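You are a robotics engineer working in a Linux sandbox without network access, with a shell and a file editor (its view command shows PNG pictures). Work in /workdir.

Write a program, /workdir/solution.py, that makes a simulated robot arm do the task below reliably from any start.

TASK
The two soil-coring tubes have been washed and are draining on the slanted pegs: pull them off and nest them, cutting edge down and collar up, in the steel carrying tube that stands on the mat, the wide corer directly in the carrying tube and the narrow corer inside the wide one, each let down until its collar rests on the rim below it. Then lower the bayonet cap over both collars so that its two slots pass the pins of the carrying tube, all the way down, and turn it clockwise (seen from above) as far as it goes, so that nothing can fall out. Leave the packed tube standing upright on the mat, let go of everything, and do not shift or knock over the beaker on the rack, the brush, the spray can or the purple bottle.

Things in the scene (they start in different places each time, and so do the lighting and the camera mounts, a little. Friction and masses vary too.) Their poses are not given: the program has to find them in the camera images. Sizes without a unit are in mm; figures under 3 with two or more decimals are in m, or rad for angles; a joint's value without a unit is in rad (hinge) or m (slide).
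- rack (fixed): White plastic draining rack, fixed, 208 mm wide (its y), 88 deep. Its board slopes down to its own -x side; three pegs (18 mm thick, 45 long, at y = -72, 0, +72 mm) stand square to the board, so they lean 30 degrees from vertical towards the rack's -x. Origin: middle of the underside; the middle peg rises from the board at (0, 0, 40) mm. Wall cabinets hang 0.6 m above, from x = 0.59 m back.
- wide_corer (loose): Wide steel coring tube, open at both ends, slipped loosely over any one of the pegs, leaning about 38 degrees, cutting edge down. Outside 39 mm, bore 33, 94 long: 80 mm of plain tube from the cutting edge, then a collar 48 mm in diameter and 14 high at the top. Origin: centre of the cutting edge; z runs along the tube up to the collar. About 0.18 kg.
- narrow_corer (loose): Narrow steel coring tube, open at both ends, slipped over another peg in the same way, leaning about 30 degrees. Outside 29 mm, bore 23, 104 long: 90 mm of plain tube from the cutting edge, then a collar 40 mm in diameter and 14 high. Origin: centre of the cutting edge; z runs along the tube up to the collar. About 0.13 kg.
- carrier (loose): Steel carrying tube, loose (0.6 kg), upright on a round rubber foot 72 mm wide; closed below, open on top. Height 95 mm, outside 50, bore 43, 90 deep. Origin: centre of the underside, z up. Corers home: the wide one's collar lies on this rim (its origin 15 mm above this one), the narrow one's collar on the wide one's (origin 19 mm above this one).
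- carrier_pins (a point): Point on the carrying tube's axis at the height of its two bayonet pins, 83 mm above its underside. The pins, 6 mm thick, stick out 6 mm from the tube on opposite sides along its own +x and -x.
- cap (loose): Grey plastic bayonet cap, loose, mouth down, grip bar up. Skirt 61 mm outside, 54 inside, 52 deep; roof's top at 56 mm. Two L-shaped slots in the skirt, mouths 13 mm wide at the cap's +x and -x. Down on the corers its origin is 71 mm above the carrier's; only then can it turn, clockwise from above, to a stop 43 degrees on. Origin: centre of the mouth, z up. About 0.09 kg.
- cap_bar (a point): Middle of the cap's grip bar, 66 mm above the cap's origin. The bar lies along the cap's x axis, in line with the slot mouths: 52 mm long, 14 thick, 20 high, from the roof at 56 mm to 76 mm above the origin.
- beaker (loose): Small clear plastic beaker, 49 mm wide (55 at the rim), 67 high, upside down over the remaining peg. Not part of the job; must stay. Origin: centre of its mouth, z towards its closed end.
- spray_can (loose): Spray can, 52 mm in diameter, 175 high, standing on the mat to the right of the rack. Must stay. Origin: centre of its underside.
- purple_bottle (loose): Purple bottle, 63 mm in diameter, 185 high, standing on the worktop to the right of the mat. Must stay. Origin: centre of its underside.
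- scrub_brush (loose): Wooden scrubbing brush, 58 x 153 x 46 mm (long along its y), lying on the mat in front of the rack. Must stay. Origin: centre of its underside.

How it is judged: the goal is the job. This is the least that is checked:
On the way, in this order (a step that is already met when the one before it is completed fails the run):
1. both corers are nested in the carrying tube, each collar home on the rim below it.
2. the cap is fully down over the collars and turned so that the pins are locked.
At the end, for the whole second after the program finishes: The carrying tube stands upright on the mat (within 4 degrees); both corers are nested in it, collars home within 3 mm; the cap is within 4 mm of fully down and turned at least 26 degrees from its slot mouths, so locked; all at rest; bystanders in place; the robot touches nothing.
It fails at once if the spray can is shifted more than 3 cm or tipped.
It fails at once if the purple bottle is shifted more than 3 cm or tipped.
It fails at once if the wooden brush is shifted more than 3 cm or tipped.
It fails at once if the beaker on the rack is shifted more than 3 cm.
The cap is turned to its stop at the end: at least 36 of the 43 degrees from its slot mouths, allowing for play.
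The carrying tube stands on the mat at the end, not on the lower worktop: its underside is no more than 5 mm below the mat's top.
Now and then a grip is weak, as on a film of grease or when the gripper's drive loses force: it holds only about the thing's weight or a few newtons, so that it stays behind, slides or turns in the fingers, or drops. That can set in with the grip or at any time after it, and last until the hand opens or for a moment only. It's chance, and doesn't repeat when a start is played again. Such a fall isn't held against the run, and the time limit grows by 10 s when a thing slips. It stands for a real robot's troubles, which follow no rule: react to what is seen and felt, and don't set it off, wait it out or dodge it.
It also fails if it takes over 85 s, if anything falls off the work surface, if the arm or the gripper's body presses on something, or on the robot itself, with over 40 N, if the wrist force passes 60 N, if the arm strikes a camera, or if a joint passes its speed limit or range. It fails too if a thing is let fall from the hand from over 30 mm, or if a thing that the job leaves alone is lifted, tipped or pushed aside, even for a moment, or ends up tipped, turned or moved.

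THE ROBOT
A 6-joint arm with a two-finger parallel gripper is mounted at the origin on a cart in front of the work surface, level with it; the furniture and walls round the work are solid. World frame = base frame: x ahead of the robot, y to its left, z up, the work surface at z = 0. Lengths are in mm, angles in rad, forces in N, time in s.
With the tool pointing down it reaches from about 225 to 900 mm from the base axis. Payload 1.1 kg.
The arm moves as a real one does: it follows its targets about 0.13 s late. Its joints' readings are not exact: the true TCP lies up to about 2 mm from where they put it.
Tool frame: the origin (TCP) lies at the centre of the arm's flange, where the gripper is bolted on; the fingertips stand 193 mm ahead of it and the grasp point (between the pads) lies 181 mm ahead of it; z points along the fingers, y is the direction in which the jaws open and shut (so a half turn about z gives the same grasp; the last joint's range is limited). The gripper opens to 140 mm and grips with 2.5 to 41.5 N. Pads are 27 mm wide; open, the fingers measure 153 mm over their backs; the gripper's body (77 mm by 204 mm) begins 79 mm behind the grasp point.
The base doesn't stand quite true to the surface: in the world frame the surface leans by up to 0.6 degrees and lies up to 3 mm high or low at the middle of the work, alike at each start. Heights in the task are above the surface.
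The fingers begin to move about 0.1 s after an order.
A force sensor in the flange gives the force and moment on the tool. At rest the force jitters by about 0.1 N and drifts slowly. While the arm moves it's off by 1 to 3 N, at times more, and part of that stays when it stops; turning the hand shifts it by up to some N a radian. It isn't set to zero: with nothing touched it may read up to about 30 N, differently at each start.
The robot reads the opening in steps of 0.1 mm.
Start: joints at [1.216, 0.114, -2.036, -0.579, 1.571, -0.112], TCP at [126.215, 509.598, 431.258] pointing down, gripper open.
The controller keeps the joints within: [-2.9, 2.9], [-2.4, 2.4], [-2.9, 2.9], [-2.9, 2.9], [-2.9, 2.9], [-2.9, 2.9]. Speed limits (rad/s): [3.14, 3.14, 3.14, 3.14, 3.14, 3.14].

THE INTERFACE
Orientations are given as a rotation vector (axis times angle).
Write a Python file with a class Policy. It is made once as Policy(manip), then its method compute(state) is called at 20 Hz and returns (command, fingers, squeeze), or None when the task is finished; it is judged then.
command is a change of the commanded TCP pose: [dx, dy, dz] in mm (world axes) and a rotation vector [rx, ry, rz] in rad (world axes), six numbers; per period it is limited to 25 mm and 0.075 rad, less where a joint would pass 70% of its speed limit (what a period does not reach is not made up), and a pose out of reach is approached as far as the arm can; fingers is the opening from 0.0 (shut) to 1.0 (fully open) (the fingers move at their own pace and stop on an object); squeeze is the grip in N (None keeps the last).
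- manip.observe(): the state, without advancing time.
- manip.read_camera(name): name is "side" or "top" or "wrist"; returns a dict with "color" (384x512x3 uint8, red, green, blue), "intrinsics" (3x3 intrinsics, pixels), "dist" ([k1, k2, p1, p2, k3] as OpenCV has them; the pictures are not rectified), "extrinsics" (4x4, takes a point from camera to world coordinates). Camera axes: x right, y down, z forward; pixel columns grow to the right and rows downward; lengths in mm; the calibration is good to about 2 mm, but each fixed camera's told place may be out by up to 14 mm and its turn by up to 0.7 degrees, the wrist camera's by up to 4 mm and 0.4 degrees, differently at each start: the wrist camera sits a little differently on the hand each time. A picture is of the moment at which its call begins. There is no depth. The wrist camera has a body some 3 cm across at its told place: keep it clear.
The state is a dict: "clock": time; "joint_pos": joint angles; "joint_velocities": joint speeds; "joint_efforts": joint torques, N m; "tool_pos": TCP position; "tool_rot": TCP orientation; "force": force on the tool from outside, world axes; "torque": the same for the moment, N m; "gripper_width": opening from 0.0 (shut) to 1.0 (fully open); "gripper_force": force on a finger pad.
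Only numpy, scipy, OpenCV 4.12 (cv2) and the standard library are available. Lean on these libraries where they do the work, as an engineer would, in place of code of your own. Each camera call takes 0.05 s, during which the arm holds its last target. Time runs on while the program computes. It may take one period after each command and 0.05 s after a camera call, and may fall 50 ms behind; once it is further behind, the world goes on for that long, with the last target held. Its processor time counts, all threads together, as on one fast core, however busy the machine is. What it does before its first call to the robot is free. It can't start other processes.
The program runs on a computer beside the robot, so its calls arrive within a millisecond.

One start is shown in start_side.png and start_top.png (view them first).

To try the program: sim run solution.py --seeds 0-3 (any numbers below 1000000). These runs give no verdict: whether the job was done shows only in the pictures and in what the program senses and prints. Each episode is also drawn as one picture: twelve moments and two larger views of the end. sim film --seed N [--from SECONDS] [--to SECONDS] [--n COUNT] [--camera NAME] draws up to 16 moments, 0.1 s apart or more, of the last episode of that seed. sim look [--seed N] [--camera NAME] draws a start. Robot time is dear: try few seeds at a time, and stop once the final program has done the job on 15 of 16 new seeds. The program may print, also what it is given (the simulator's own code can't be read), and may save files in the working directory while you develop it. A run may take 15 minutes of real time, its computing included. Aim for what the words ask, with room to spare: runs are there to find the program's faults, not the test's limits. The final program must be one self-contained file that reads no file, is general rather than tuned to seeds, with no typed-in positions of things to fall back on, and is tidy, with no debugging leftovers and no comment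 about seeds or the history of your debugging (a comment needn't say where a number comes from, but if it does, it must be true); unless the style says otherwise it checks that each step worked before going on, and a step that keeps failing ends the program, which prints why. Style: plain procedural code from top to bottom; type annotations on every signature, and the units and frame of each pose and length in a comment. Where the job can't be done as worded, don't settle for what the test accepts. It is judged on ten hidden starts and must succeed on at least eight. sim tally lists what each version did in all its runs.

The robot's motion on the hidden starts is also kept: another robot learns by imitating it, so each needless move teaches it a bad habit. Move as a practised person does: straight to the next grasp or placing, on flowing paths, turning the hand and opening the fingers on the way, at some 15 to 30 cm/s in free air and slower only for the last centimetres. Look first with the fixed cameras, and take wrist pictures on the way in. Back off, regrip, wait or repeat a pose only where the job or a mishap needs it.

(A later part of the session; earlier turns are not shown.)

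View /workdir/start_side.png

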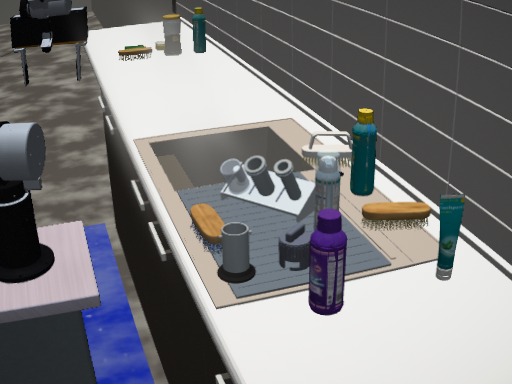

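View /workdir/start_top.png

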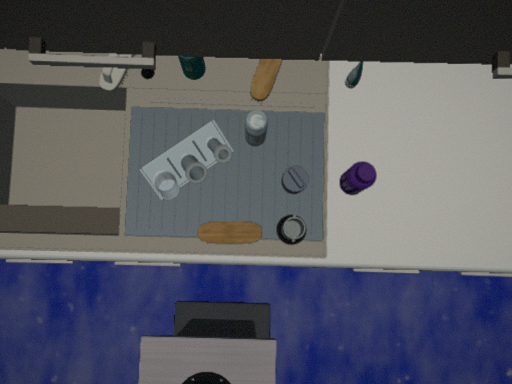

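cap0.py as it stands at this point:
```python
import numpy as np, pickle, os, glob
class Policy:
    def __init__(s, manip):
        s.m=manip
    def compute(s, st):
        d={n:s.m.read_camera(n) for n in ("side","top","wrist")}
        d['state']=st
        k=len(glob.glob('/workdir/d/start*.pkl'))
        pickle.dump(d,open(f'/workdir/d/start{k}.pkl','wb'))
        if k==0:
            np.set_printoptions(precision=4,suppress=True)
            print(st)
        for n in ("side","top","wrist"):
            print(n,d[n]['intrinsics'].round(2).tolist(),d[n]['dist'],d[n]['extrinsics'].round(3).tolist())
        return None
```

```bash
cd /workdir; cat > solution.py <<'E'
"""Nest two soil corers in their carrying tube and lock the bayonet cap over them.

Conventions
  Units    mm, rad, s, N, N m.
  Pose     4x4 matrix, in the world frame unless a comment says otherwise.
  Part     a part's own frame has its origin at the centre of its top face (collar, rim or
           roof) and z up its axis, so the part itself lies at negative z.
  Posture  six numbers for the hand: the grasp point (world, mm), the tilt from pointing
           straight down (rotation vector x, y; world, rad) and the yaw of the tool's x (rad).
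  Edges    rows of [x, y, z, tangent x, y, z] (mm, in the frame of the thing they outline).
"""
from dataclasses import dataclass, field, replace
from itertools import permutations, product
from typing import Any, Callable, Generator, Optional, Sequence

import cv2
import numpy as np
from numpy.linalg import inv, norm
from scipy.interpolate import CubicSpline
from scipy.spatial.transform import Rotation

Array = np.ndarray
Command = tuple[Array, float, float]
Steps = Generator[Command, None, Any]
Outline = Callable[[Array], Array]      # eye position (own frame, mm) -> the edges seen from it

# ---------------------------------------------------------------- robot and parts

PERIOD = 0.05                           # s
MAX_STEP, MAX_TURN = 24.0, 0.072        # mm and rad per period
GRASP_POINT = np.array([0.0, 0.0, 181.0])   # mm, tool frame
TIP_OVERHANG = 12.0                     # mm from the grasp point on to the fingertips
FULL_OPENING = 140.0                    # mm
FINGER_ROOM = 18.0                      # mm by which the jaws stand wider than what they pass
SQUEEZE = 40.0                          # N
SPEED, TURN_SPEED = 320.0, 1.25         # peaks in free air: mm/s, rad/s
ACCELERATION, TURN_ACCELERATION = 1100.0, 5.0   # mm/s^2, rad/s^2
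YAW_RANGE = 2.4                         # rad either side of the arm's bearing that joint 6 allows
HAND_BOXES = np.array([                 # low and high corners, mm, tool frame
    [[-39, -102, 0], [39, 102, 102]],   # body
    [[-85, -22, 45], [-39, 22, 120]],   # bracket on the body
    [[55, -8, 0], [95, 32, 40]],        # wrist camera
], float)
BODY_MARGIN, FINGER_MARGIN = 25.0, 10.0  # mm of air wanted round the body; round fingers and load
TOUCH = 4.0                             # N along the axis that counts as contact
HOVER = 14.0                            # mm between a part's lower end and the rim before it goes in
ATTEMPTS = 4
UP = np.array([0.0, 0.0, 1.0])
STILL = np.zeros(6)


@dataclass(frozen=True)
class Part:
    name: str
    top_radius: float                   # mm, of the collar, rim or roof
    radius: float                       # mm, outside of the tube
    bore_radius: float                  # mm
    length: float                       # mm, from the top face to the lower end


WIDE = Part("wide corer", 24.0, 19.5, 16.5, 94.0)
NARROW = Part("narrow corer", 20.0, 14.5, 11.5, 104.0)
CARRIER = Part("carrying tube", 25.0, 25.0, 21.5, 95.0)
CAP = Part("cap", 30.5, 30.5, 27.0, 56.0)
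COLLAR = 14.0                           # mm, height of either collar
COLLAR_GRIP = 11.0                      # mm of the collar between the fingertips
PEG_Y = (-72.0, 0.0, 72.0)              # mm, rack frame
PEG_LENGTH = 45.0                       # mm
PEG_LEAN = np.radians(30.0)
ON_PEG = {                              # cutting edge x, z (mm, rack frame) and lean (rad)
    WIDE: (5.0, 45.0, np.radians(38.0)),
    NARROW: (-2.0, 39.0, np.radians(30.0)),
}
PIN_DEPTH = 12.0                        # mm from the carrier's rim down to its pins
CAP_HOME = 32.0                         # mm from the carrier's rim up to the seated cap's roof
BAR_THICKNESS, BAR_HEIGHT = 14.0, 20.0  # mm
LOCK_TURN = np.radians(43.0)


class Mishap(Exception):
    """A step went wrong in a way that another try may mend."""


class Failure(Exception):
    """The job cannot go on."""


# ---------------------------------------------------------------- geometry

def pose(position: Sequence[float] = (0, 0, 0), rotvec: Sequence[float] = (0, 0, 0)) -> Array:
    """Pose from a position (mm) and a rotation vector (rad), both in the parent frame."""
    result = np.eye(4)
    result[:3, :3] = cv2.Rodrigues(np.array(rotvec, float))[0]
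    result[:3, 3] = position
    return result


def turn(yaw: float) -> Array:
    """Pose that turns by yaw (rad) about z."""
    return pose(rotvec=(0, 0, yaw))


def apply(frame: Array, points: Any) -> Array:
    """Points (mm) given in a frame, expressed in that frame's parent."""
    return np.asarray(points, float) @ frame[:3, :3].T + frame[:3, 3]


def wrap(angle: float, period: float = 2 * np.pi) -> float:
    """The equivalent angle (rad) nearest zero."""
    return (angle + period / 2) % period - period / 2


def yaw_of(frame: Array) -> float:
    """Bearing (rad) of a pose's x axis in its parent frame."""
    return float(np.arctan2(frame[1, 0], frame[0, 0]))


def swing(axis: Array) -> Array:
    """Rotation vector (rad) of the shortest turn that takes +z to a unit vector."""
    across = np.array([-axis[1], axis[0], 0.0])
    return across / max(norm(across), 1e-9) * np.arctan2(norm(across), axis[2])


def hand_pose(posture: Array) -> Array:
    """World pose of the TCP for a posture."""
    return (pose(posture[:3], (posture[3], posture[4], 0)) @ turn(posture[5])
            @ pose(rotvec=(np.pi, 0, 0)) @ pose(-GRASP_POINT))


def posture_of(hand: Array) -> Array:
    """Posture for a world pose of the TCP, its yaw within half a turn of the arm's bearing."""
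    tilt = swing(-hand[:3, 2])
    bearing = np.arctan2(hand[1, 3], hand[0, 3])
    yaw = bearing + wrap(yaw_of(pose(rotvec=-tilt) @ hand) - bearing)
    return np.r_[apply(hand, GRASP_POINT), tilt[:2], yaw]


def along(direction: Array, amount: float) -> Array:
    """Change of posture (mm) or velocity (mm/s) purely along a world direction."""
    return np.r_[direction * amount, 0, 0, 0]


def grid(span: float, step: float, heights: Sequence[float] = (0.0,)) -> Array:
    """Offsets (mm) covering +-span in x and y, at each of the heights."""
    ticks = np.arange(-span, span + 1e-6, step)
    return np.stack(np.meshgrid(ticks, ticks, heights), -1).reshape(-1, 3)


# ---------------------------------------------------------------- outlines of the things

def ring(radius: float, z: float, count: int = 40) -> Array:
    """Edges of a circle about the z axis (mm)."""
    angle = np.linspace(0, 2 * np.pi, count, endpoint=False)
    cos, sin = np.cos(angle), np.sin(angle)
    return np.c_[radius * cos, radius * sin, np.full(count, z), -sin, cos, np.zeros(count)]


def line(start: Sequence[float], end: Sequence[float], count: int = 8) -> Array:
    """Edges of a straight line between two points (mm)."""
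    run = np.subtract(end, start)
    return np.c_[start + np.arange(count)[:, None] / (count - 1) * run, np.tile(run / norm(run), (count, 1))]


def flanks(radius: float, low: float, high: float, eye: Array) -> Array:
    """The two silhouette lines of a cylinder about z (mm), if the eye is beside it."""
    distance = norm(eye[:2])
    if distance < 1.2 * radius:
        return np.zeros((0, 6))
    angles = np.arctan2(eye[1], eye[0]) + np.array([1, -1]) * np.arccos(radius / distance)
    return np.vstack([line((x, y, low), (x, y, high))
                      for x, y in zip(radius * np.cos(angles), radius * np.sin(angles))])


def facing(edges: Array, eye: Array) -> Array:
    """Which points on a cylinder about z are on the eye's side of it."""
    return ((eye[:2] - edges[:, :2]) * edges[:, :2]).sum(1) > 0


def through(edges: Array, eye: Array, radius: float, z: float) -> Array:
    """Which points the eye (mm, same frame) sees through a disc about z at that height."""
    share = (z - edges[:, 2]) / (eye[2] - edges[:, 2])
    crossing = edges[:, :2] + share[:, None] * (eye[:2] - edges[:, :2])
    return (share > 0) & (share < 1) & (norm(crossing, axis=1) < radius)


def collar_outline(corer: Part, eye: Array) -> Array:
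    """Top face of a collar; on the eye's side it ends at a small chamfer."""
    if eye[2] < 0:
        return np.zeros((0, 6))
    near, far = ring(corer.top_radius - 0.7, 0), ring(corer.top_radius, -0.7)
    seen = facing(near, eye)
    return np.vstack([near[seen], far[~seen], ring(corer.bore_radius + 0.15, 0)])


def corer_outline(corer: Part, eye: Array) -> Array:
    """Collar, flanks and cutting edge, the last also as seen down the bore."""
    end, inside = ring(corer.radius, -corer.length), ring(corer.bore_radius, -corer.length)
    tube = np.vstack([end[facing(end, eye) | (eye[2] < -corer.length)],
                      flanks(corer.radius, 6 - corer.length, -COLLAR - 6, eye)])
    hidden = through(tube, eye, corer.top_radius + 1, -COLLAR) | through(tube, eye, corer.top_radius + 1, 0)
    return np.vstack([collar_outline(corer, eye), tube[~hidden],
                      inside[through(inside, eye, corer.bore_radius - 1, 0)]])


def carrier_outline(empty: bool, eye: Array) -> Array:
    """Foot and flanks of the carrying tube, and as much of its rim as the corers leave in view."""
    foot, rim = ring(36.0, -CARRIER.length), ring(CARRIER.radius - 0.5, 0)
    low = np.vstack([foot[facing(foot, eye)], flanks(CARRIER.radius, -75, -20, eye)])
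    low = low[~through(low, eye, CARRIER.radius + 1, 0)]
    if not empty:
        return np.vstack([low, rim[facing(rim, eye)]])
    floor = ring(CARRIER.bore_radius, -90.0)
    return np.vstack([low, rim, ring(CARRIER.bore_radius + 0.15, 0),
                      floor[through(floor, eye, CARRIER.bore_radius - 1, 0)]])


def pin_outline(eye: Array) -> Array:
    """Sides and ends of the two bayonet pins, in the carrier's frame."""
    pin = np.vstack([line((26.5, y, -PIN_DEPTH), (30, y, -PIN_DEPTH), 4) for y in (-3, 3)]
                    + [line((31, -1.5, 1 - PIN_DEPTH), (31, 1.5, 1 - PIN_DEPTH), 3)])
    pins = np.vstack([pin, pin * [-1, -1, 1, 1, 1, 1]])
    return pins[~(through(pins, eye, CARRIER.radius, 0) | through(pins, eye, WIDE.top_radius, COLLAR))]


def cap_outline(eye: Array) -> Array:
    """Roof, mouth and grip bar of the cap."""
    mouth = ring(CAP.radius, -CAP.length)
    mouth = mouth[facing(mouth, eye) & (np.abs(mouth[:, 1]) > 8)]
    half = BAR_THICKNESS / 2
    heights = [0.0 if eye[1] * side > 2 * half else BAR_HEIGHT - 5 for side in (-1, 1)]
    bar = [line((-19, side * half, z), (19, side * half, z), 12) for side, z in zip((-1, 1), heights)]
    return np.vstack([ring(CAP.radius - 0.3, 0), mouth, *bar])


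def rack_outline(eye: Array) -> Array:
    """Border and drain slots of the sloping board, in the rack's frame."""
    strokes = [((-44, -104), (-44, 104), 24), ((44, -104), (44, 104), 24)]
    strokes += [((-40, y), (40, y), 12) for y in (-104, 104)]
    strokes += [((-24, y), (24, y), 8) for y in (-38, -34, 34, 38)]
    slope = np.tan(PEG_LEAN)
    return np.vstack([line((*a, 40 + slope * a[0]), (*b, 40 + slope * b[0]), n) for a, b, n in strokes])


def pad_outline(opening: float, eye: Array) -> Array:
    """Border of the two black finger pads in the tool frame, for an opening in mm."""
    edges = []
    for side, face in ((1, -0.1), (-1, 0.7)):
        inner, outer = side * (opening / 2 + face), side * (opening / 2 + 2.6)
        edges += [line((-10.5, inner, 191.4), (8, inner, 191.4)), line((-13.5, inner, 140), (-13.5, inner, 187)),
                  line((-10.5, outer, 136.4), (8, outer, 136.4)), line((11.1, outer, 140), (11.1, outer, 187))]
    return np.vstack(edges)


# ---------------------------------------------------------------- pictures

@dataclass
class View:
    image: Array                        # rectified colour picture
    grain: Array                        # per pixel: edge direction as (cos 2a, sin 2a) times its clarity
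    hidden: Array                       # per pixel: 1 where the scene cannot be seen
    intrinsics: Array                   # pixels
    eye: Array                          # camera pose, in the frame that things are sought in
    hand: Array                         # world pose of the TCP when the picture was taken


def rectify(shot: dict, hand: Array) -> View:
    """View of a camera shot, with the lens distortion taken out."""
    border = 24                         # pixels
    height, width = shot["color"].shape[:2]
    intrinsics = np.array(shot["intrinsics"], float)
    intrinsics[:2, 2] += border
    columns, rows = cv2.initUndistortRectifyMap(
        np.array(shot["intrinsics"], float), np.array(shot["dist"], float), None, intrinsics,
        (width + 2 * border, height + 2 * border), cv2.CV_32FC1)
    image = cv2.remap(shot["color"], columns, rows, cv2.INTER_LINEAR, borderMode=cv2.BORDER_REPLICATE)
    image = cv2.GaussianBlur(image.astype(np.float32), (0, 0), 0.6)
    outside = (columns < 2) | (columns > width - 3) | (rows < 2) | (rows > height - 3)
    shade = cv2.log(image + 15)
    dx, dy = cv2.Sobel(shade, -1, 1, 0, scale=1 / 8), cv2.Sobel(shade, -1, 0, 1, scale=1 / 8)
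    xx, yy, xy = (cv2.transform(part, np.full((1, 3), 1 / 3)) for part in (dx * dx, dy * dy, dx * dy))
    total = xx + yy + 0.016 ** 2
    grain = cv2.merge([(xx - yy) / total, 2 * xy / total])
    return View(image, grain, outside.astype(np.uint8), intrinsics, np.array(shot["extrinsics"], float), hand)


def project(view: View, points: Array) -> Array:
    """Pixels of points (mm) given in the view's frame."""
    rays = apply(inv(view.eye), points) @ view.intrinsics.T
    return rays[..., :2] / np.maximum(rays[..., 2:], 1.0)


def sample(picture: Array, pixels: Array, outside: float = 0.0) -> Array:
    """Values of a picture at a two-dimensional array of pixel positions."""
    return cv2.remap(picture, pixels.astype(np.float32), None, cv2.INTER_LINEAR, borderValue=outside)


def covered(view: View, solids: Sequence[Array]) -> View:
    """The view with convex solids, given by points (mm, the view's frame), marked as hiding the scene."""
    hidden = view.hidden.copy()
    for points in solids:
        cv2.fillConvexPoly(hidden, cv2.convexHull(project(view, points).round().astype(np.int32)), 1)
    return replace(view, hidden=hidden)


def from_hand(view: View) -> View:
    """The same view with the tool frame as its frame, for things that move with the hand."""
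    return replace(view, eye=inv(view.hand) @ view.eye)


def trace(view: View, outline: Outline, frame: Array) -> tuple[Array, Array, Array]:
    """Points (mm, own frame), pixels and pixel normals of an outline at a pose in the view's frame."""
    edges = outline(apply(inv(frame), view.eye[:3, 3]))
    pixels = project(view, apply(frame, edges[:, :3]))
    run = project(view, apply(frame, edges[:, :3] + 0.1 * edges[:, 3:])) - pixels
    return edges[:, :3], pixels, run[:, ::-1] * [1, -1] / norm(run, axis=1, keepdims=True)


def doubled(normals: Array) -> Array:
    """Unit normals as (cos 2a, sin 2a), which is the same for either sense of an edge."""
    return np.c_[normals[:, 0] ** 2 - normals[:, 1] ** 2, 2 * normals[:, 0] * normals[:, 1]]


def agreement(view: View, outline: Outline, frame: Array, offsets: Array) -> Array:
    """For each offset (mm, the view's frame) of a pose, how well the picture bears out the outline (0 to 1)."""
    points, _, normals = trace(view, outline, frame)
    if len(points) == 0:
        return np.zeros(len(offsets))
    pixels = project(view, apply(frame, points) + offsets[:, None])
    seen = sample(view.hidden, pixels, 1) == 0
    votes = (sample(view.grain, pixels) * doubled(normals)).sum(2) * seen
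    return votes.sum(1) / np.maximum(seen.sum(1), 0.6 * len(points))


def locate(view: View, outline: Outline, guess: Array, offsets: Array) -> tuple[Array, float]:
    """The guessed pose moved by the best of the offsets (mm, the view's frame), and its agreement."""
    scores = agreement(view, outline, guess, offsets)
    return pose(offsets[scores.argmax()]) @ guess, float(scores.max())


def nearest_edges(view: View, pixels: Array, normals: Array, reach: float) -> tuple[Array, Array]:
    """Distance (pixels) along each normal to the likeliest edge within reach, and a weight for it."""
    steps = np.arange(-reach - 1.5, reach + 1.51, 0.5)
    profile = sample(view.image, pixels[:, None] + steps[:, None] * normals[:, None])
    slope = norm(profile[:, 4:] - profile[:, :-4], axis=2)
    before, peak, after = slope[:, :-2], slope[:, 1:-1], slope[:, 2:]
    steps = steps[3:-3]
    merit = ((peak >= before) & (peak > after)) * np.sqrt(peak) * np.exp(-0.5 * (steps / reach) ** 2)
    best = np.arange(len(pixels)), merit.argmax(1)
    bend = np.minimum(before[best] - 2 * peak[best] + after[best], -1e-6)
    distance = steps[best[1]] + np.clip(0.25 * (before[best] - after[best]) / bend, -0.25, 0.25)
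    seen = sample(view.hidden, pixels[None], 1)[0] == 0
    return distance, np.clip((peak[best] - 3) / 12, 0, 1) * (merit[best] > 0) * seen


def fit(views: Sequence[View], outline: Outline, guess: Array, doubt: Sequence[float]) -> Array:
    """Pose (the views' frame) that lays an outline on the pictures' edges, by robust Gauss-Newton.

    doubt is how far the guess may be out: mm along, then degrees about, the thing's own axes.
    """
    scale = np.r_[doubt[:3], np.radians(doubt[3:])]
    change = np.zeros(6)                # in units of the doubt
    nudges = [pose(row[:3], row[3:]) for row in np.eye(6) * 1e-4]
    for reach in (4.0, 3.0, 2.0, 2.0, 1.5):     # pixels
        frame = guess @ pose(*np.split(change * scale, 2))
        rows, targets = [np.eye(6)], [-change]
        for view in views:
            points, pixels, normals = trace(view, outline, frame)
            distance, weight = nearest_edges(view, pixels, normals, reach)
            weight = np.sqrt(weight / (1 + (2.5 * distance / reach) ** 2))
            moved = project(view, np.stack([apply(frame @ nudge, points) for nudge in nudges]))
            rows.append(((moved - pixels) * normals).sum(2).T / 1e-4 * scale * weight[:, None])
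            targets.append(distance * weight)
        change += np.linalg.lstsq(np.vstack(rows), np.concatenate(targets), rcond=None)[0]
    return guess @ pose(*np.split(change * scale, 2))


def best_yaw(views: Sequence[View], outline: Outline, frame: Array, yaws: Array) -> Array:
    """The pose turned about its own axis by whichever of the yaws (rad) the views bear out best."""
    scores = [sum(agreement(view, outline, frame @ turn(yaw), np.zeros((1, 3)))[0] for view in views)
              for yaw in yaws]
    return frame @ turn(yaws[int(np.argmax(scores))])


# ---------------------------------------------------------------- finding things with the fixed cameras

PLAN_STEP = 2.5                                 # mm per cell of a plan view
PLAN_X = np.arange(280.0, 720.0, PLAN_STEP)     # mm, world: the work surface within the arm's reach
PLAN_Y = np.arange(-500.0, 400.0, PLAN_STEP)
PLAN = np.stack(np.meshgrid(PLAN_X, PLAN_Y, indexing="ij"), -1)


@dataclass
class Scene:
    poses: dict[Part, Array]            # world pose of each part's top face
    bystanders: list[Array]             # points on things that must stay (mm, world)
    rack: Array                         # world pose of the rack
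    refined: set[Part] = field(default_factory=set)     # parts that the wrist camera has measured
    carrier_views: list[View] = field(default_factory=list)


def plan_pixels(view: View, z: float) -> Array:
    """Pixel of each cell of the plan at height z (mm, world)."""
    to_camera = inv(view.eye)[:3]
    homography = view.intrinsics @ np.c_[to_camera[:, :2], to_camera[:, 2] * z + to_camera[:, 3]]
    return cv2.perspectiveTransform(PLAN, homography)


def scan(view: View, layers: dict[float, Array], yaws: Sequence[float], free: Array) -> tuple[Array, float]:
    """Best world pose (at z = 0) on the free cells of the plan for level outlines at heights (mm), and its score."""
    middle = np.r_[PLAN.mean((0, 1)), 0.0]
    fields = {z: cv2.split(sample(view.grain, plan_pixels(view, z))) for z in layers}
    best, best_score = np.eye(4), -1.0
    for yaw in yaws:
        scores = np.zeros(PLAN.shape[:2], np.float32)
        for z, edges in layers.items():
            normals = trace(view, lambda eye: edges, pose(middle, (0, 0, yaw)))[2]
            cells = (apply(turn(yaw), edges[:, :3])[:, :2] / PLAN_STEP).round().astype(int)
            half = np.abs(cells).max()
            for channel, weights in zip(fields[z], doubled(normals).T):
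                kernel = np.zeros((2 * half + 1, 2 * half + 1), np.float32)
                np.add.at(kernel, tuple((cells + half).T), weights)
                scores += cv2.filter2D(channel, -1, kernel, borderType=cv2.BORDER_CONSTANT)
        scores *= free / sum(len(edges) for edges in layers.values())
        if scores.max() > best_score:
            cell = np.unravel_index(scores.argmax(), scores.shape)
            best, best_score = pose((*PLAN[cell], 0), (0, 0, yaw)), float(scores.max())
    return best, best_score


def away_from(frame: Array, distance: float) -> Array:
    """The cells of the plan further than a distance (mm) from a world pose."""
    return norm(PLAN - frame[:2, 3], axis=2) > distance


def on_peg(rack: Array, corer: Part, y: float) -> Array:
    """World pose of a corer that hangs on the peg at y (mm, rack frame)."""
    x, z, lean = ON_PEG[corer]
    return rack @ pose((x, y, z), (0, -lean, 0)) @ pose((0, 0, corer.length))


def column(frame: Array, radius: float, low: float, high: float) -> Array:
    """Points (mm, parent frame) over the surface of a cylinder about a pose's z axis."""
    heights = np.linspace(low, high, int((high - low) / 20) + 2)
    return apply(frame, np.vstack([ring(radius, z, 14)[:, :3] for z in heights] + [[0, 0, high]]))


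def survey(top: View, side: View) -> Scene:
    """Find everything roughly, from above; the side view helps to tell what hangs on which peg."""
    def find(name: str, layers: dict[float, Array], yaws: Sequence[float], free: Array) -> Array:
        found, score = scan(top, layers, yaws, free)
        if score < 0.25:
            raise Failure(f"the top camera does not show the {name}")
        return found

    red, green, blue = cv2.split(sample(top.image, plan_pixels(top, 100.0)))
    purple = cv2.blur(((red > 1.25 * green + 3) & (blue > 1.4 * green + 3)).astype(np.float32), (21, 21))
    bottle = find("purple bottle", {0: ring(31.5, 0), 130: ring(31.5, 0), 185: ring(20, 0)}, [0], purple > 0.5)
    free = away_from(bottle, 65)
    carrier = find("carrying tube", {10: ring(36, 0), 103: np.vstack([ring(25, 0), ring(21.5, 0)])}, [0], free)
    free &= away_from(carrier, 60)
    rack = find("rack", {48: rack_outline(UP)}, np.radians(np.arange(-88, 90, 4)), free)
    free &= (np.abs(apply(inv(rack), np.dstack([PLAN, free]))[..., :2] - [-15, 0]) > [80, 125]).any(2)
    can = find("spray can", {8: ring(26, 0), 140: ring(26, 0), 178: ring(22, 0)}, [0],
               free & (sample(top.image[..., 2], plan_pixels(top, 170.0))
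                       > 1.25 * np.median(sample(top.image[..., 2], project(top, apply(carrier, ring(48, 8)[None, :, :3]))))))
    free &= away_from(can, 55)
    bar = np.vstack([line((-22, y, 0), (22, y, 0), 16) for y in (-7, 7)])
    cap = find("cap", {64: ring(30.5, 0), 78: bar}, np.radians(np.arange(-90, 90, 12)), free)

    mat = pose((0, 0, 8))
    rack = fit([top], rack_outline, mat @ rack, (4, 4, 0.01, 0.01, 0.01, 3))
    rack_from_side = locate(side, rack_outline, rack, grid(36, 2.5) @ side.eye[:3, :3].T)[0]
    rack_from_side = fit([side], rack_outline, rack_from_side, (3, 3, 3, 0.5, 0.5, 2))
    votes = {(corer, y): sum(locate(view, lambda eye: corer_outline(corer, eye), on_peg(seen, corer, y), grid(4, 1))[1]
                             for view, seen in ((top, rack), (side, rack_from_side)))
             for corer in (WIDE, NARROW) for y in PEG_Y}
    wide_y, narrow_y, beaker_y = max(permutations(PEG_Y), key=lambda ys: votes[WIDE, ys[0]] + votes[NARROW, ys[1]])
    poses = {WIDE: on_peg(rack, WIDE, wide_y), NARROW: on_peg(rack, NARROW, narrow_y),
             CARRIER: mat @ carrier @ pose((0, 0, CARRIER.length)), CAP: mat @ cap @ pose((0, 0, CAP.length))}
    bystanders = [column(bottle, 31.5, 0, 150), column(bottle, 21, 150, 185), column(mat @ can, 26, 0, 175),
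                  column(rack @ pose((0, beaker_y, 40), (0, -PEG_LEAN - 0.1, 0)), 29, 0, 70),
                  apply(rack, rack_outline(UP)[::3, :3])]
    bystanders += [column(rack @ pose((0, y, 40), (0, -PEG_LEAN, 0)), 9, PEG_LENGTH - 1, PEG_LENGTH) for y in PEG_Y]
    return Scene(poses, bystanders, rack)


def shift_scene(scene: Scene, offset: Array) -> None:
    """Move all that the top camera found by an offset (mm, world), which takes out that camera's own error."""
    scene.poses = {part: pose(offset) @ frame for part, frame in scene.poses.items()}
    scene.bystanders = [points + offset for points in scene.bystanders]
    scene.rack = pose(offset) @ scene.rack


# ---------------------------------------------------------------- the robot and its motion

@dataclass
class Robot:
    manip: Any
    state: dict
    posture: Array                      # as last commanded
    clock: float                        # s, time of the last command
    velocity: Array = field(default_factory=lambda: np.zeros(6))    # of the posture, per s
    opening: float = FULL_OPENING       # mm, as commanded
    grip_width: Optional[float] = None  # mm between the pads while something is held
    camera_fix: Array = field(default_factory=lambda: np.eye(4))    # tool frame: told to true camera pose


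def measured_hand(state: dict) -> Array:
    """World pose of the TCP as the joints report it."""
    return pose(state["tool_pos"], state["tool_rot"])


def jaw_gap(state: dict) -> float:
    """Measured opening of the fingers (mm)."""
    return state["gripper_width"] * FULL_OPENING


def command(robot: Robot, posture: Array) -> Steps:
    """Spend one period going to a posture, and make sure that the load is still in the hand."""
    old, new = hand_pose(robot.posture), hand_pose(posture)
    spin = Rotation.from_matrix(new[:3, :3] @ old[:3, :3].T).as_rotvec()
    robot.posture, robot.clock = posture, robot.state["clock"]
    yield np.r_[new[:3, 3] - old[:3, 3], spin], robot.opening / FULL_OPENING, SQUEEZE
    if robot.grip_width is not None and jaw_gap(robot.state) < robot.grip_width - 5:
        robot.grip_width = None
        raise Mishap("it slipped out of the fingers")


def pause(robot: Robot, seconds: float) -> Steps:
    """Hold the posture."""
    robot.velocity = STILL
    for _ in range(round(seconds / PERIOD)):
        yield from command(robot, robot.posture)


def route(robot: Robot, waypoints: Sequence[Array], arrival: Array = STILL, speed: float = SPEED) -> CubicSpline:
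    """Quickest smooth path in time (s) from the present motion through postures, ending at a velocity."""
    knots = np.vstack([robot.posture, *waypoints])
    legs = np.diff(knots, axis=0)
    times = np.r_[0, np.cumsum(np.maximum(norm(legs[:, :3], axis=1) / speed,
                                          norm(legs[:, 3:], axis=1) / TURN_SPEED) + PERIOD)]
    speed = max(speed, 1.05 * norm(robot.velocity[:3]))
    for stretch in 1.12 ** np.arange(14):
        path = CubicSpline(times * stretch, knots, bc_type=((1, robot.velocity), (1, arrival)))
        rates, surges = path(np.linspace(0, path.x[-1], 20), 1), path(path.x, 2)
        if (norm(rates[:, :3], axis=1).max() <= speed and norm(rates[:, 3:], axis=1).max() <= 1.1 * TURN_SPEED
                and norm(surges[:, :3], axis=1).max() <= ACCELERATION
                and norm(surges[:, 3:], axis=1).max() <= TURN_ACCELERATION):
            break
    return path


def follow(robot: Robot, path: CubicSpline, short_by: float = 0.0) -> Steps:
    """Run along a path, or only until its end is short_by (mm) away, making up time spent on pictures."""
    time, end = 0.0, path.x[-1]
    while time < end - 1e-6 and norm(robot.posture[:3] - path(end)[:3]) >= short_by:
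        lapse = np.clip(robot.state["clock"] - robot.clock, PERIOD, 2 * PERIOD)
        while True:
            target = path(min(time + lapse, end))
            if (norm(hand_pose(target)[:3, 3] - hand_pose(robot.posture)[:3, 3]) <= MAX_STEP
                    and norm(target[3:] - robot.posture[3:]) <= MAX_TURN):
                break
            lapse *= 0.9
        time = min(time + lapse, end)
        robot.velocity = path(time, 1)
        yield from command(robot, target)


def glide(robot: Robot, goal: Array, arrival: Array = STILL, speed: float = SPEED) -> Steps:
    """Go straight on to a posture, arriving at a velocity."""
    yield from follow(robot, route(robot, [goal], arrival, speed))


def obstacles(scene: Scene, ignore: Sequence[Part]) -> Array:
    """Points (mm, world) on everything but the parts named."""
    parts = [column(frame, part.top_radius, -part.length, BAR_HEIGHT if part is CAP else 0)
             for part, frame in scene.poses.items() if part not in ignore]
    return np.vstack(scene.bystanders + parts)


def crowding(postures: Sequence[Array], points: Array, opening: float, load: Optional[Array] = None) -> float:
    """By how much (mm) the hand's margins are cut at the worst of the postures.

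    points are obstacles (mm, world), opening is in mm, load are points of the thing held (mm, tool frame).
    """
    reach = opening / 2 + 8
    boxes = [*HAND_BOXES, np.array([[-15, -reach, 102], [15, reach, GRASP_POINT[2] + TIP_OVERHANG]])]
    if load is not None:
        boxes.append(np.array([load.min(0), load.max(0)]))
    worst = 0.0
    for posture in postures:
        local = apply(inv(hand_pose(posture)), points)
        local = local[(np.abs(local - [0, 0, 150]) < [130, 130, 180]).all(1)]
        for index, (low, high) in enumerate(boxes if len(local) else []):
            outside = np.maximum(low - local, local - high)
            gap = (norm(np.maximum(outside, 0), axis=1) + np.minimum(outside.max(1), 0)).min()
            worst = max(worst, (BODY_MARGIN if index < len(HAND_BOXES) else FINGER_MARGIN) - gap)
    return worst


def clear_route(robot: Robot, goal: Array, arrival: Array, points: Array, load: Optional[Array] = None) -> CubicSpline:
    """The most direct path to a posture that keeps clear of obstacle points (mm, world)."""
    middle = (robot.posture + goal) / 2
    inward = np.r_[-middle[:2] / norm(middle[:2]), 0]
    opening = robot.grip_width or robot.opening
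    allowed = crowding([robot.posture, goal], points, opening, load) + 1
    tried = []
    for rise, dodge in ((0, 0), (25, 0), (25, 35), (55, 0), (55, 45), (95, 0)):     # mm
        vias = [middle + along(UP, rise) + along(inward, dodge)] if rise else []
        path = route(robot, vias + [goal], arrival)
        tried.append((crowding(path(np.linspace(0, path.x[-1], 18)), points, opening, load), path))
        if tried[-1][0] <= allowed:
            break
    return min(tried, key=lambda entry: entry[0])[1]


def yaw_choices(position: Array) -> Array:
    """The yaws (rad) that the hand can take over a position (mm, world)."""
    return np.arctan2(position[1], position[0]) + np.linspace(-YAW_RANGE, YAW_RANGE, 25)


def glance(robot: Robot) -> View:
    """Take a wrist picture, with the camera's pose corrected and the fingers masked."""
    state = robot.manip.observe()
    hand, half = measured_hand(state), jaw_gap(state) / 2
    view = rectify(robot.manip.read_camera("wrist"), hand)
    view.eye = hand @ robot.camera_fix @ inv(hand) @ view.eye
    fingers = [[(x, side * (half + y), z) for x in (-15, 15) for y, z in ((-1, 194), (8, 194), (-1, 95), (16, 95))]
               for side in (-1, 1)]
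    return covered(view, [apply(hand, corners) for corners in fingers])


def calibrate_wrist_camera(robot: Robot) -> None:
    """Find how the camera really sits on the hand, from where it sees the finger pads."""
    view = from_hand(rectify(robot.manip.read_camera("wrist"), measured_hand(robot.state)))
    opening = jaw_gap(robot.state)
    outline = lambda eye: pad_outline(opening, eye)
    points, pixels, normals = trace(view, outline, np.eye(4))
    centres = project(view, np.c_[np.zeros(len(points)), points[:, 1], np.full(len(points), 164.0)])
    outward = 2.5 * normals * np.sign(((pixels - centres) * normals).sum(1, keepdims=True))
    offsets = grid(6, 1, (-4, -2, 0, 2, 4))
    pixels = project(view, points + offsets[:, None])
    shade = np.log(view.image.mean(2) + 10)
    darker_inside = np.minimum(sample(shade, pixels + outward) - sample(shade, pixels - outward), 0.4).mean(1)
    robot.camera_fix = inv(fit([view], outline, pose(offsets[darker_inside.argmax()]), (2, 2, 2, 0.05, 0.05, 0.2)))


def close_on(robot: Robot, part: Part, width: float) -> Steps:
    """Shut the fingers and check that they stop at the width (mm) expected."""
    robot.opening = 0.0
    yield from pause(robot, 0.2)
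    for _ in range(20):
        before = jaw_gap(robot.state)
        yield from pause(robot, PERIOD)
        if before - jaw_gap(robot.state) < 0.25:
            break
    if abs(jaw_gap(robot.state) - width) > 4:
        raise Mishap(f"the fingers closed to {jaw_gap(robot.state):.0f} mm, not on the {part.name}")
    robot.grip_width = jaw_gap(robot.state)


def let_go(robot: Robot) -> Steps:
    """Open the fingers just clear of what they hold."""
    robot.opening, robot.grip_width = jaw_gap(robot.state) + FINGER_ROOM, None
    for _ in range(12):
        yield from pause(robot, PERIOD)
        if jaw_gap(robot.state) > robot.opening - FINGER_ROOM / 2:
            break


# ---------------------------------------------------------------- picking up

def outline_of(part: Part) -> Outline:
    """Outline of a corer or of the cap."""
    return cap_outline if part is CAP else lambda eye: corer_outline(part, eye)


def measure(scene: Scene, part: Part, views: Sequence[View], span: float) -> None:
    """Measure a corer or the cap with the wrist camera, searching span (mm) round where it is thought to be."""
    outline = outline_of(part)
    top_face = outline if part is CAP else lambda eye: collar_outline(part, eye)
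    guess, score = locate(views[-1], top_face, scene.poses[part], grid(span, max(span / 24, 1)))
    if score < 0.25:
        raise Mishap(f"the wrist camera does not show the {part.name} where it should be")
    if part is CAP:
        guess = best_yaw(views[-1:], outline, guess, np.radians(np.arange(-15, 16, 3)))
    found = fit(views, outline, guess, (3, 3, 2, 0.01, 0.01, 4) if part is CAP else (3, 3, 3, 2, 2, 0.01))
    if not scene.refined:
        shift_scene(scene, (found - scene.poses[part])[:3, 3] * [1, 1, 0])
    scene.poses[part] = found
    scene.refined.add(part)


def pick(robot: Robot, scene: Scene, part: Part, grip: Callable[[Array], Array], width: float) -> Steps:
    """Fly in along the tool's axis, measuring on the way, and take hold; returns the part's pose in the tool frame.

    grip gives the grasp posture for a world pose of the part; width (mm) is what the fingers will close on.
    """
    def stand_off(distance: float, speed: float) -> tuple[Array, Array]:
        posture = grip(scene.poses[part])
        axis = hand_pose(posture)[:3, 2]
        return posture - along(axis, distance), along(axis, speed)

    robot.opening = width + FINGER_ROOM
    first = not scene.refined
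    yield from follow(robot, clear_route(robot, *stand_off(120 if first else 85, 130), obstacles(scene, [])))
    views = [glance(robot)]
    measure(scene, part, views, 36 if first else 14)
    yield from glide(robot, *stand_off(32, 90))
    views.append(glance(robot))
    measure(scene, part, views, 3)
    yield from glide(robot, *stand_off(0, 0))
    yield from close_on(robot, part, width)
    return inv(measured_hand(robot.state)) @ scene.poses[part]


def axial_grip(frame: Array, height: float, yaw: float) -> Array:
    """Posture in line with a part at a world pose, the grasp point at a height (mm) over its top face."""
    return np.r_[apply(frame, (0, 0, height)), swing(frame[:3, 2])[:2], yaw]


def pick_corer(robot: Robot, scene: Scene, corer: Part) -> Steps:
    """Take a corer by its collar and draw it off its peg; returns its pose in the tool frame."""
    height, width = TIP_OVERHANG - COLLAR_GRIP, 2 * corer.top_radius
    frame, points = scene.poses[corer], obstacles(scene, [corer])
    yaw = min(yaw_choices(frame[:3, 3]), key=lambda yaw: (
        crowding([axial_grip(frame, height + lift, yaw) for lift in (0, 45)], points, width + FINGER_ROOM)
        + 2 * abs(yaw - robot.posture[5]) + 2 * abs(yaw)))
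    held = yield from pick(robot, scene, corer, lambda frame: axial_grip(frame, height, yaw), width)
    axis = scene.poses[corer][:3, 2]
    yield from glide(robot, robot.posture + along(axis, PEG_LENGTH + 8), along(axis, 150))
    return held


def pick_cap(robot: Robot, scene: Scene) -> Steps:
    """Take the cap by its bar, or by its skirt where the hand has no room for that; returns its tool-frame pose."""
    frame, carrier = scene.poses[CAP], scene.poses[CARRIER]
    points = obstacles(scene, [CAP])
    to_pins = wrap(yaw_of(carrier) - yaw_of(frame), np.pi)
    bearing = np.arctan2(carrier[1, 3], carrier[0, 3])
    options = []
    for askew in np.radians(np.arange(-180, 180, 15)):      # from the bar to the tool's x
        by_bar = abs(np.sin(askew)) < 0.01
        height, width = (TIP_OVERHANG + 3, BAR_THICKNESS) if by_bar else (-2.0, 2 * CAP.radius)
        yaw = wrap(yaw_of(frame) + askew)
        if max(abs(yaw + more - bearing) for more in (0, to_pins, to_pins - LOCK_TURN)) > YAW_RANGE:
            continue
        seated = carrier @ pose((0, 0, CAP_HOME))
        postures = [axial_grip(frame, height + lift, yaw) for lift in (0, 30)]
        postures += [axial_grip(seated, height, yaw + to_pins - more) for more in (0, LOCK_TURN / 2, LOCK_TURN)]
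        cost = crowding(postures, obstacles(scene, list(scene.poses)), width + FINGER_ROOM)
        cost = max(cost, crowding(postures[:1], points, width + FINGER_ROOM))
        options.append((cost + 9 * (not by_bar) + abs(yaw - robot.posture[5]), yaw, height, width))
    _, yaw, height, width = min(options)
    held = yield from pick(robot, scene, CAP, lambda now: axial_grip(
        now, height, yaw + wrap(yaw_of(now) - yaw_of(frame))), width)
    yield from glide(robot, robot.posture + along(UP, 70), along(UP, 220))
    return held


# ---------------------------------------------------------------- putting in

def measure_held(part: Part, held: Array, views: Sequence[View]) -> Array:
    """Pose of the part in the tool frame, measured afresh from the one last known."""
    outline, views = outline_of(part), [from_hand(view) for view in views]
    guess, score = locate(views[-1], outline, held, grid(4, 1, (-2, 0, 2, 4)))
    return fit(views, outline, guess, (2, 2, 2, 2, 2, 3 if part is CAP else 0.01))


def past_load(view: View, part: Part, held: Array) -> View:
    """The view with the part in the hand (pose in the tool frame) masked."""
    frame = view.hand @ held
    return covered(view, [column(frame, part.radius + 2, -part.length - 1, 0),
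                          column(frame, part.top_radius + 2, -COLLAR - 1, BAR_HEIGHT if part is CAP else 0)])


def measure_socket(scene: Scene, socket: Part, views: Sequence[View], empty: bool) -> None:
    """Measure the carrying tube, or the collar of the corer in it, with the wrist camera."""
    outline = (lambda eye: carrier_outline(empty, eye)) if socket is CARRIER else lambda eye: collar_outline(socket, eye)
    known = socket in scene.refined
    offsets = grid(4 if known else 14, 1)
    scores = sum(agreement(view, outline, scene.poses[socket], offsets) for view in views)
    if scores.max() < 0.2:
        return
    guess = pose(offsets[scores.argmax()]) @ scene.poses[socket]
    scene.poses[socket] = fit(views, outline, guess, (2, 2, 0.4 if known else 3, 0.01, 0.01, 0.01))
    scene.refined.add(socket)


def presenting(part: Part, held: Array, target: Array, yaw: float) -> Array:
    """Posture that holds a part (pose in the tool frame) upright with its lower end at a target (mm, world)."""
    hand = hand_pose(np.r_[0, 0, 0, 0, 0, yaw])
    hand = pose(rotvec=-swing((hand @ held)[:3, 2])) @ hand
    return posture_of(pose(target - apply(hand @ held, (0, 0, -part.length))) @ hand)


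def end_height(robot: Robot, part: Part, held: Array) -> float:
    """Measured height (mm, world) of the lower end of the part in the hand."""
    return float(apply(measured_hand(robot.state) @ held, (0, 0, -part.length))[2])


def lower(robot: Robot, part: Part, held: Array, rim: float, entered: float, home: float) -> Steps:
    """Let a part straight down until it is stopped; returns how far (mm) short of home that is.

    rim, entered and home are heights (mm, world) of its lower end: where it could first strike,
    where it is safely in, and where it is seated.
    """
    rest = robot.state["force"][2]
    height, speed = end_height(robot, part, held), 0.0      # mm as commanded, mm/s
    while height > home - 5:
        wanted = 35.0 if height > entered else 110.0
        wanted = min(wanted, 12 + 4 * max(height - home - 2, 0))
        speed = min(wanted, speed + 500 * PERIOD)
        height -= speed * PERIOD
        yield from command(robot, robot.posture - along(UP, speed * PERIOD))
        if robot.state["force"][2] - rest > TOUCH:
            break
    stopped = end_height(robot, part, held)
    yield from command(robot, robot.posture + along(UP, max(stopped - height, 0)))
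    return stopped - home


def put_in(robot: Robot, scene: Scene, part: Part, held: Array) -> Steps:
    """Carry the part in the hand to the carrying tube and let it down home; returns its pose in the tool frame."""
    socket = WIDE if part is NARROW else CARRIER
    top = 2 * COLLAR if part is CAP else 0.0        # mm over the socket's top face where the part first meets it
    home = (CAP_HOME if part is CAP else COLLAR) - part.length      # mm, the same for its seated lower end
    views = [glance(robot)]
    held = measure_held(part, held, views)
    load = column(held, part.top_radius, -part.length, 0)
    if part is not CAP:
        points = obstacles(scene, list(scene.poses))
        seat = scene.poses[socket][:3, 3] + home * UP
        free_yaw = min(yaw_choices(seat), key=lambda yaw: (
            crowding([presenting(part, held, seat, yaw)], points, 2 * part.top_radius + FINGER_ROOM)
            + 2 * abs(yaw - robot.posture[5])))

    def hovering(aside: Array) -> Array:
        yaw = free_yaw if part is not CAP else robot.posture[5] + wrap(
            yaw_of(scene.poses[CARRIER]) - yaw_of(hand_pose(robot.posture) @ held), np.pi)
        return presenting(part, held, scene.poses[socket][:3, 3] + (top + HOVER) * UP + aside, yaw)

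    def look() -> Array:
        views.append(glance(robot))
        now_held = measure_held(part, held, views[-2:])
        clear_views = [past_load(view, part, now_held) for view in views[1:][-2:]]
        measure_socket(scene, socket, clear_views, part is WIDE)
        return now_held

    path = clear_route(robot, hovering(np.zeros(3)), along(UP, -20), obstacles(scene, [part]), load)
    yield from follow(robot, path, 45)
    held = look()
    yield from glide(robot, hovering(np.zeros(3)))
    for aside in np.array([(0, 0, 0), (0, 0, 0), (2, 0, 0), (-2, 0, 0), (0, 2, 0), (0, -2, 0)], float):    # mm, world
        yield from pause(robot, 0.2)
        held = look()
        yield from glide(robot, robot.posture + hovering(aside) - posture_of(views[-1].hand))
        start, base = robot.posture, scene.poses[socket][2, 3]
        short = yield from lower(robot, part, held, base + top, base - (PIN_DEPTH if part is CAP else 5), base + home)
        if short < 4:
            return held
        print(f"the {part.name} stopped {short:.0f} mm short of home: lining up again")
        yield from glide(robot, start)
    raise Failure(f"the {part.name} does not go in")


def withdraw(robot: Robot, arrival_speed: float) -> Steps:
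    """Let go and rise clear of the carrying tube; returns a wrist view of it."""
    yield from let_go(robot)
    yield from glide(robot, robot.posture + along(UP, 60), along(UP, arrival_speed))
    return glance(robot)


def nest(robot: Robot, scene: Scene, corer: Part) -> Steps:
    """Bring a corer from its peg into the carrying tube and check that it is home."""
    held = yield from pick_corer(robot, scene, corer)
    held = yield from put_in(robot, scene, corer, held)
    scene.poses[corer] = pose((measured_hand(robot.state) @ held)[:3, 3])
    view = yield from withdraw(robot, 180)
    measure_socket(scene, corer, [view], False)
    measure_socket(scene, CARRIER, [view], False)
    scene.carrier_views.append(view)


def lock(robot: Robot, scene: Scene, held: Array) -> Steps:
    """Turn the seated cap clockwise about its own axis until the pins stop it."""
    centre = pose((hand_pose(robot.posture) @ held)[:3, 3])
    start = inv(centre) @ hand_pose(robot.posture)
    angle, rate = 0.0, 0.0              # rad, rad/s
    while angle < LOCK_TURN + 0.2:
        rate = min(rate + 4 * PERIOD, 0.8 if angle < LOCK_TURN - 0.15 else 0.35)
        angle += rate * PERIOD
        yield from command(robot, posture_of(centre @ turn(-angle) @ start))
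    yield from pause(robot, 0.2)


def close_up(robot: Robot, scene: Scene) -> Steps:
    """Put the cap on the carrying tube and lock it."""
    carrier = best_yaw(scene.carrier_views, pin_outline, scene.poses[CARRIER], np.radians(np.arange(-90, 90, 4)))
    scene.poses[CARRIER] = fit(scene.carrier_views, pin_outline, carrier, (0.3, 0.3, 0.3, 0.01, 0.01, 4))
    held = yield from pick_cap(robot, scene)
    held = yield from put_in(robot, scene, CAP, held)
    yield from lock(robot, scene, held)
    yield from withdraw(robot, 0)


def job(robot: Robot) -> Steps:
    """The whole task, from the first look to letting go."""
    hand = measured_hand(robot.state)
    scene = survey(*(rectify(robot.manip.read_camera(name), hand) for name in ("top", "side")))
    calibrate_wrist_camera(robot)
    yield from nest(robot, scene, WIDE)
    yield from nest(robot, scene, NARROW)
    yield from close_up(robot, scene)


class Policy:
    def __init__(self, manip: Any) -> None:
        cv2.setNumThreads(1)
        state = manip.observe()
        self.robot = Robot(manip, state, posture_of(measured_hand(state)), state["clock"])
        self.steps = job(self.robot)

    def compute(self, state: dict) -> Optional[Command]:
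        self.robot.state = state
        try:
            return next(self.steps, None)
        except (Failure, Mishap) as reason:
            print(f"stopped: {reason}")
            return None
E
cat > sv.py <<'E'
import solution as S, pickle, numpy as np, cv2, time, glob,sys
np.set_printoptions(precision=1,suppress=True,linewidth=160)
cv2.setNumThreads(1)
osc=S.scan
def scan(*a):
    r=osc(*a);print('%.2f'%r[1],end=' ');return r
S.scan=scan
ims=[]
for f in sys.argv[1:] or [f'd/start{k}.pkl' for k in range(12)]:
    d=pickle.load(open(f,'rb'));t=time.process_time()
    top,side=[S.rectify(d[n],np.eye(4)) for n in('top','side')]
    sc=S.survey(top,side);t=time.process_time()-t
    class M: read_camera=staticmethod(lambda n:d[n])
    r=S.Robot(M,d['state'],None,0);S.calibrate_wrist_camera(r)
    print('t %.2f'%t,S.apply(r.camera_fix,[0,0,185])-[0,0,185],np.degrees(S.yaw_of(sc.rack)).round(1))
    im=cv2.resize(np.clip(top.image[...,::-1]*1.5,0,255).astype(np.uint8),None,fx=2,fy=2)
    P=[(b,(0,0,255)) for b in sc.bystanders[:3]]+[(S.apply(sc.poses[p],S.outline_of(p)(S.apply(S.inv(sc.poses[p]),top.eye[:3,3]))[:,:3]),c) for p,c in((S.WIDE,(255,0,0)),(S.NARROW,(0,160,0)),(S.CAP,(0,255,255)))]+[(S.apply(sc.poses[S.CARRIER],S.ring(25,0)[:,:3]),(0,255,255))]
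    for p,c in P:
        for u in S.project(top,p): im[int(u[1]*2+1),int(u[0]*2+1)]=c
    ims.append(im[220:580,250:850])
while len(ims)%3: ims.append(ims[0]*0)
cv2.imwrite('d/a.png',np.vstack([np.hstack(ims[i:i+3]) for i in range(0,len(ims),3)]))
E
python3 sv.py
```

View /workdir/d/a.png

```text
0.74 0.79 0.63 0.65 0.65 t 0.60 [ 1.9 -1.7  1.3] 34.1
0.69 0.74 0.70 0.54 0.64 t 0.64 [ 1.4  1.5 -0.8] 55.9
0.72 0.77 0.65 0.69 0.71 t 0.64 [-0.4 -1.3  0.3] 48.0
0.72 0.76 0.61 0.62 0.60 t 0.65 [ 2.4 -1.3 -0.6] 36.4
0.69 0.74 0.73 0.67 0.69 t 0.67 [-1.  -0.7 -3. ] 35.8
0.70 0.79 0.67 0.63 0.66 t 0.57 [-3.1 -1.6 -1.6] 40.3
0.69 0.78 0.65 0.65 0.69 t 0.55 [-0.   0.4  1. ] 40.0
0.00 
Traceback (most recent call last):
  File "/workdir/sv.py", line 12, in <module>
    sc=S.survey(top,side);t=time.process_time()-t
  File "/workdir/solution.py", line 457, in survey
    bottle = find("purple bottle", {0: ring(31.5, 0), 130: ring(31.5, 0), 185: ring(20, 0)}, [0], purple > 0.5)
  File "/workdir/solution.py", line 452, in find
    raise Failure(f"the top camera does not show the {name}")
solution.Failure: the top camera does not show the purple bottle
```

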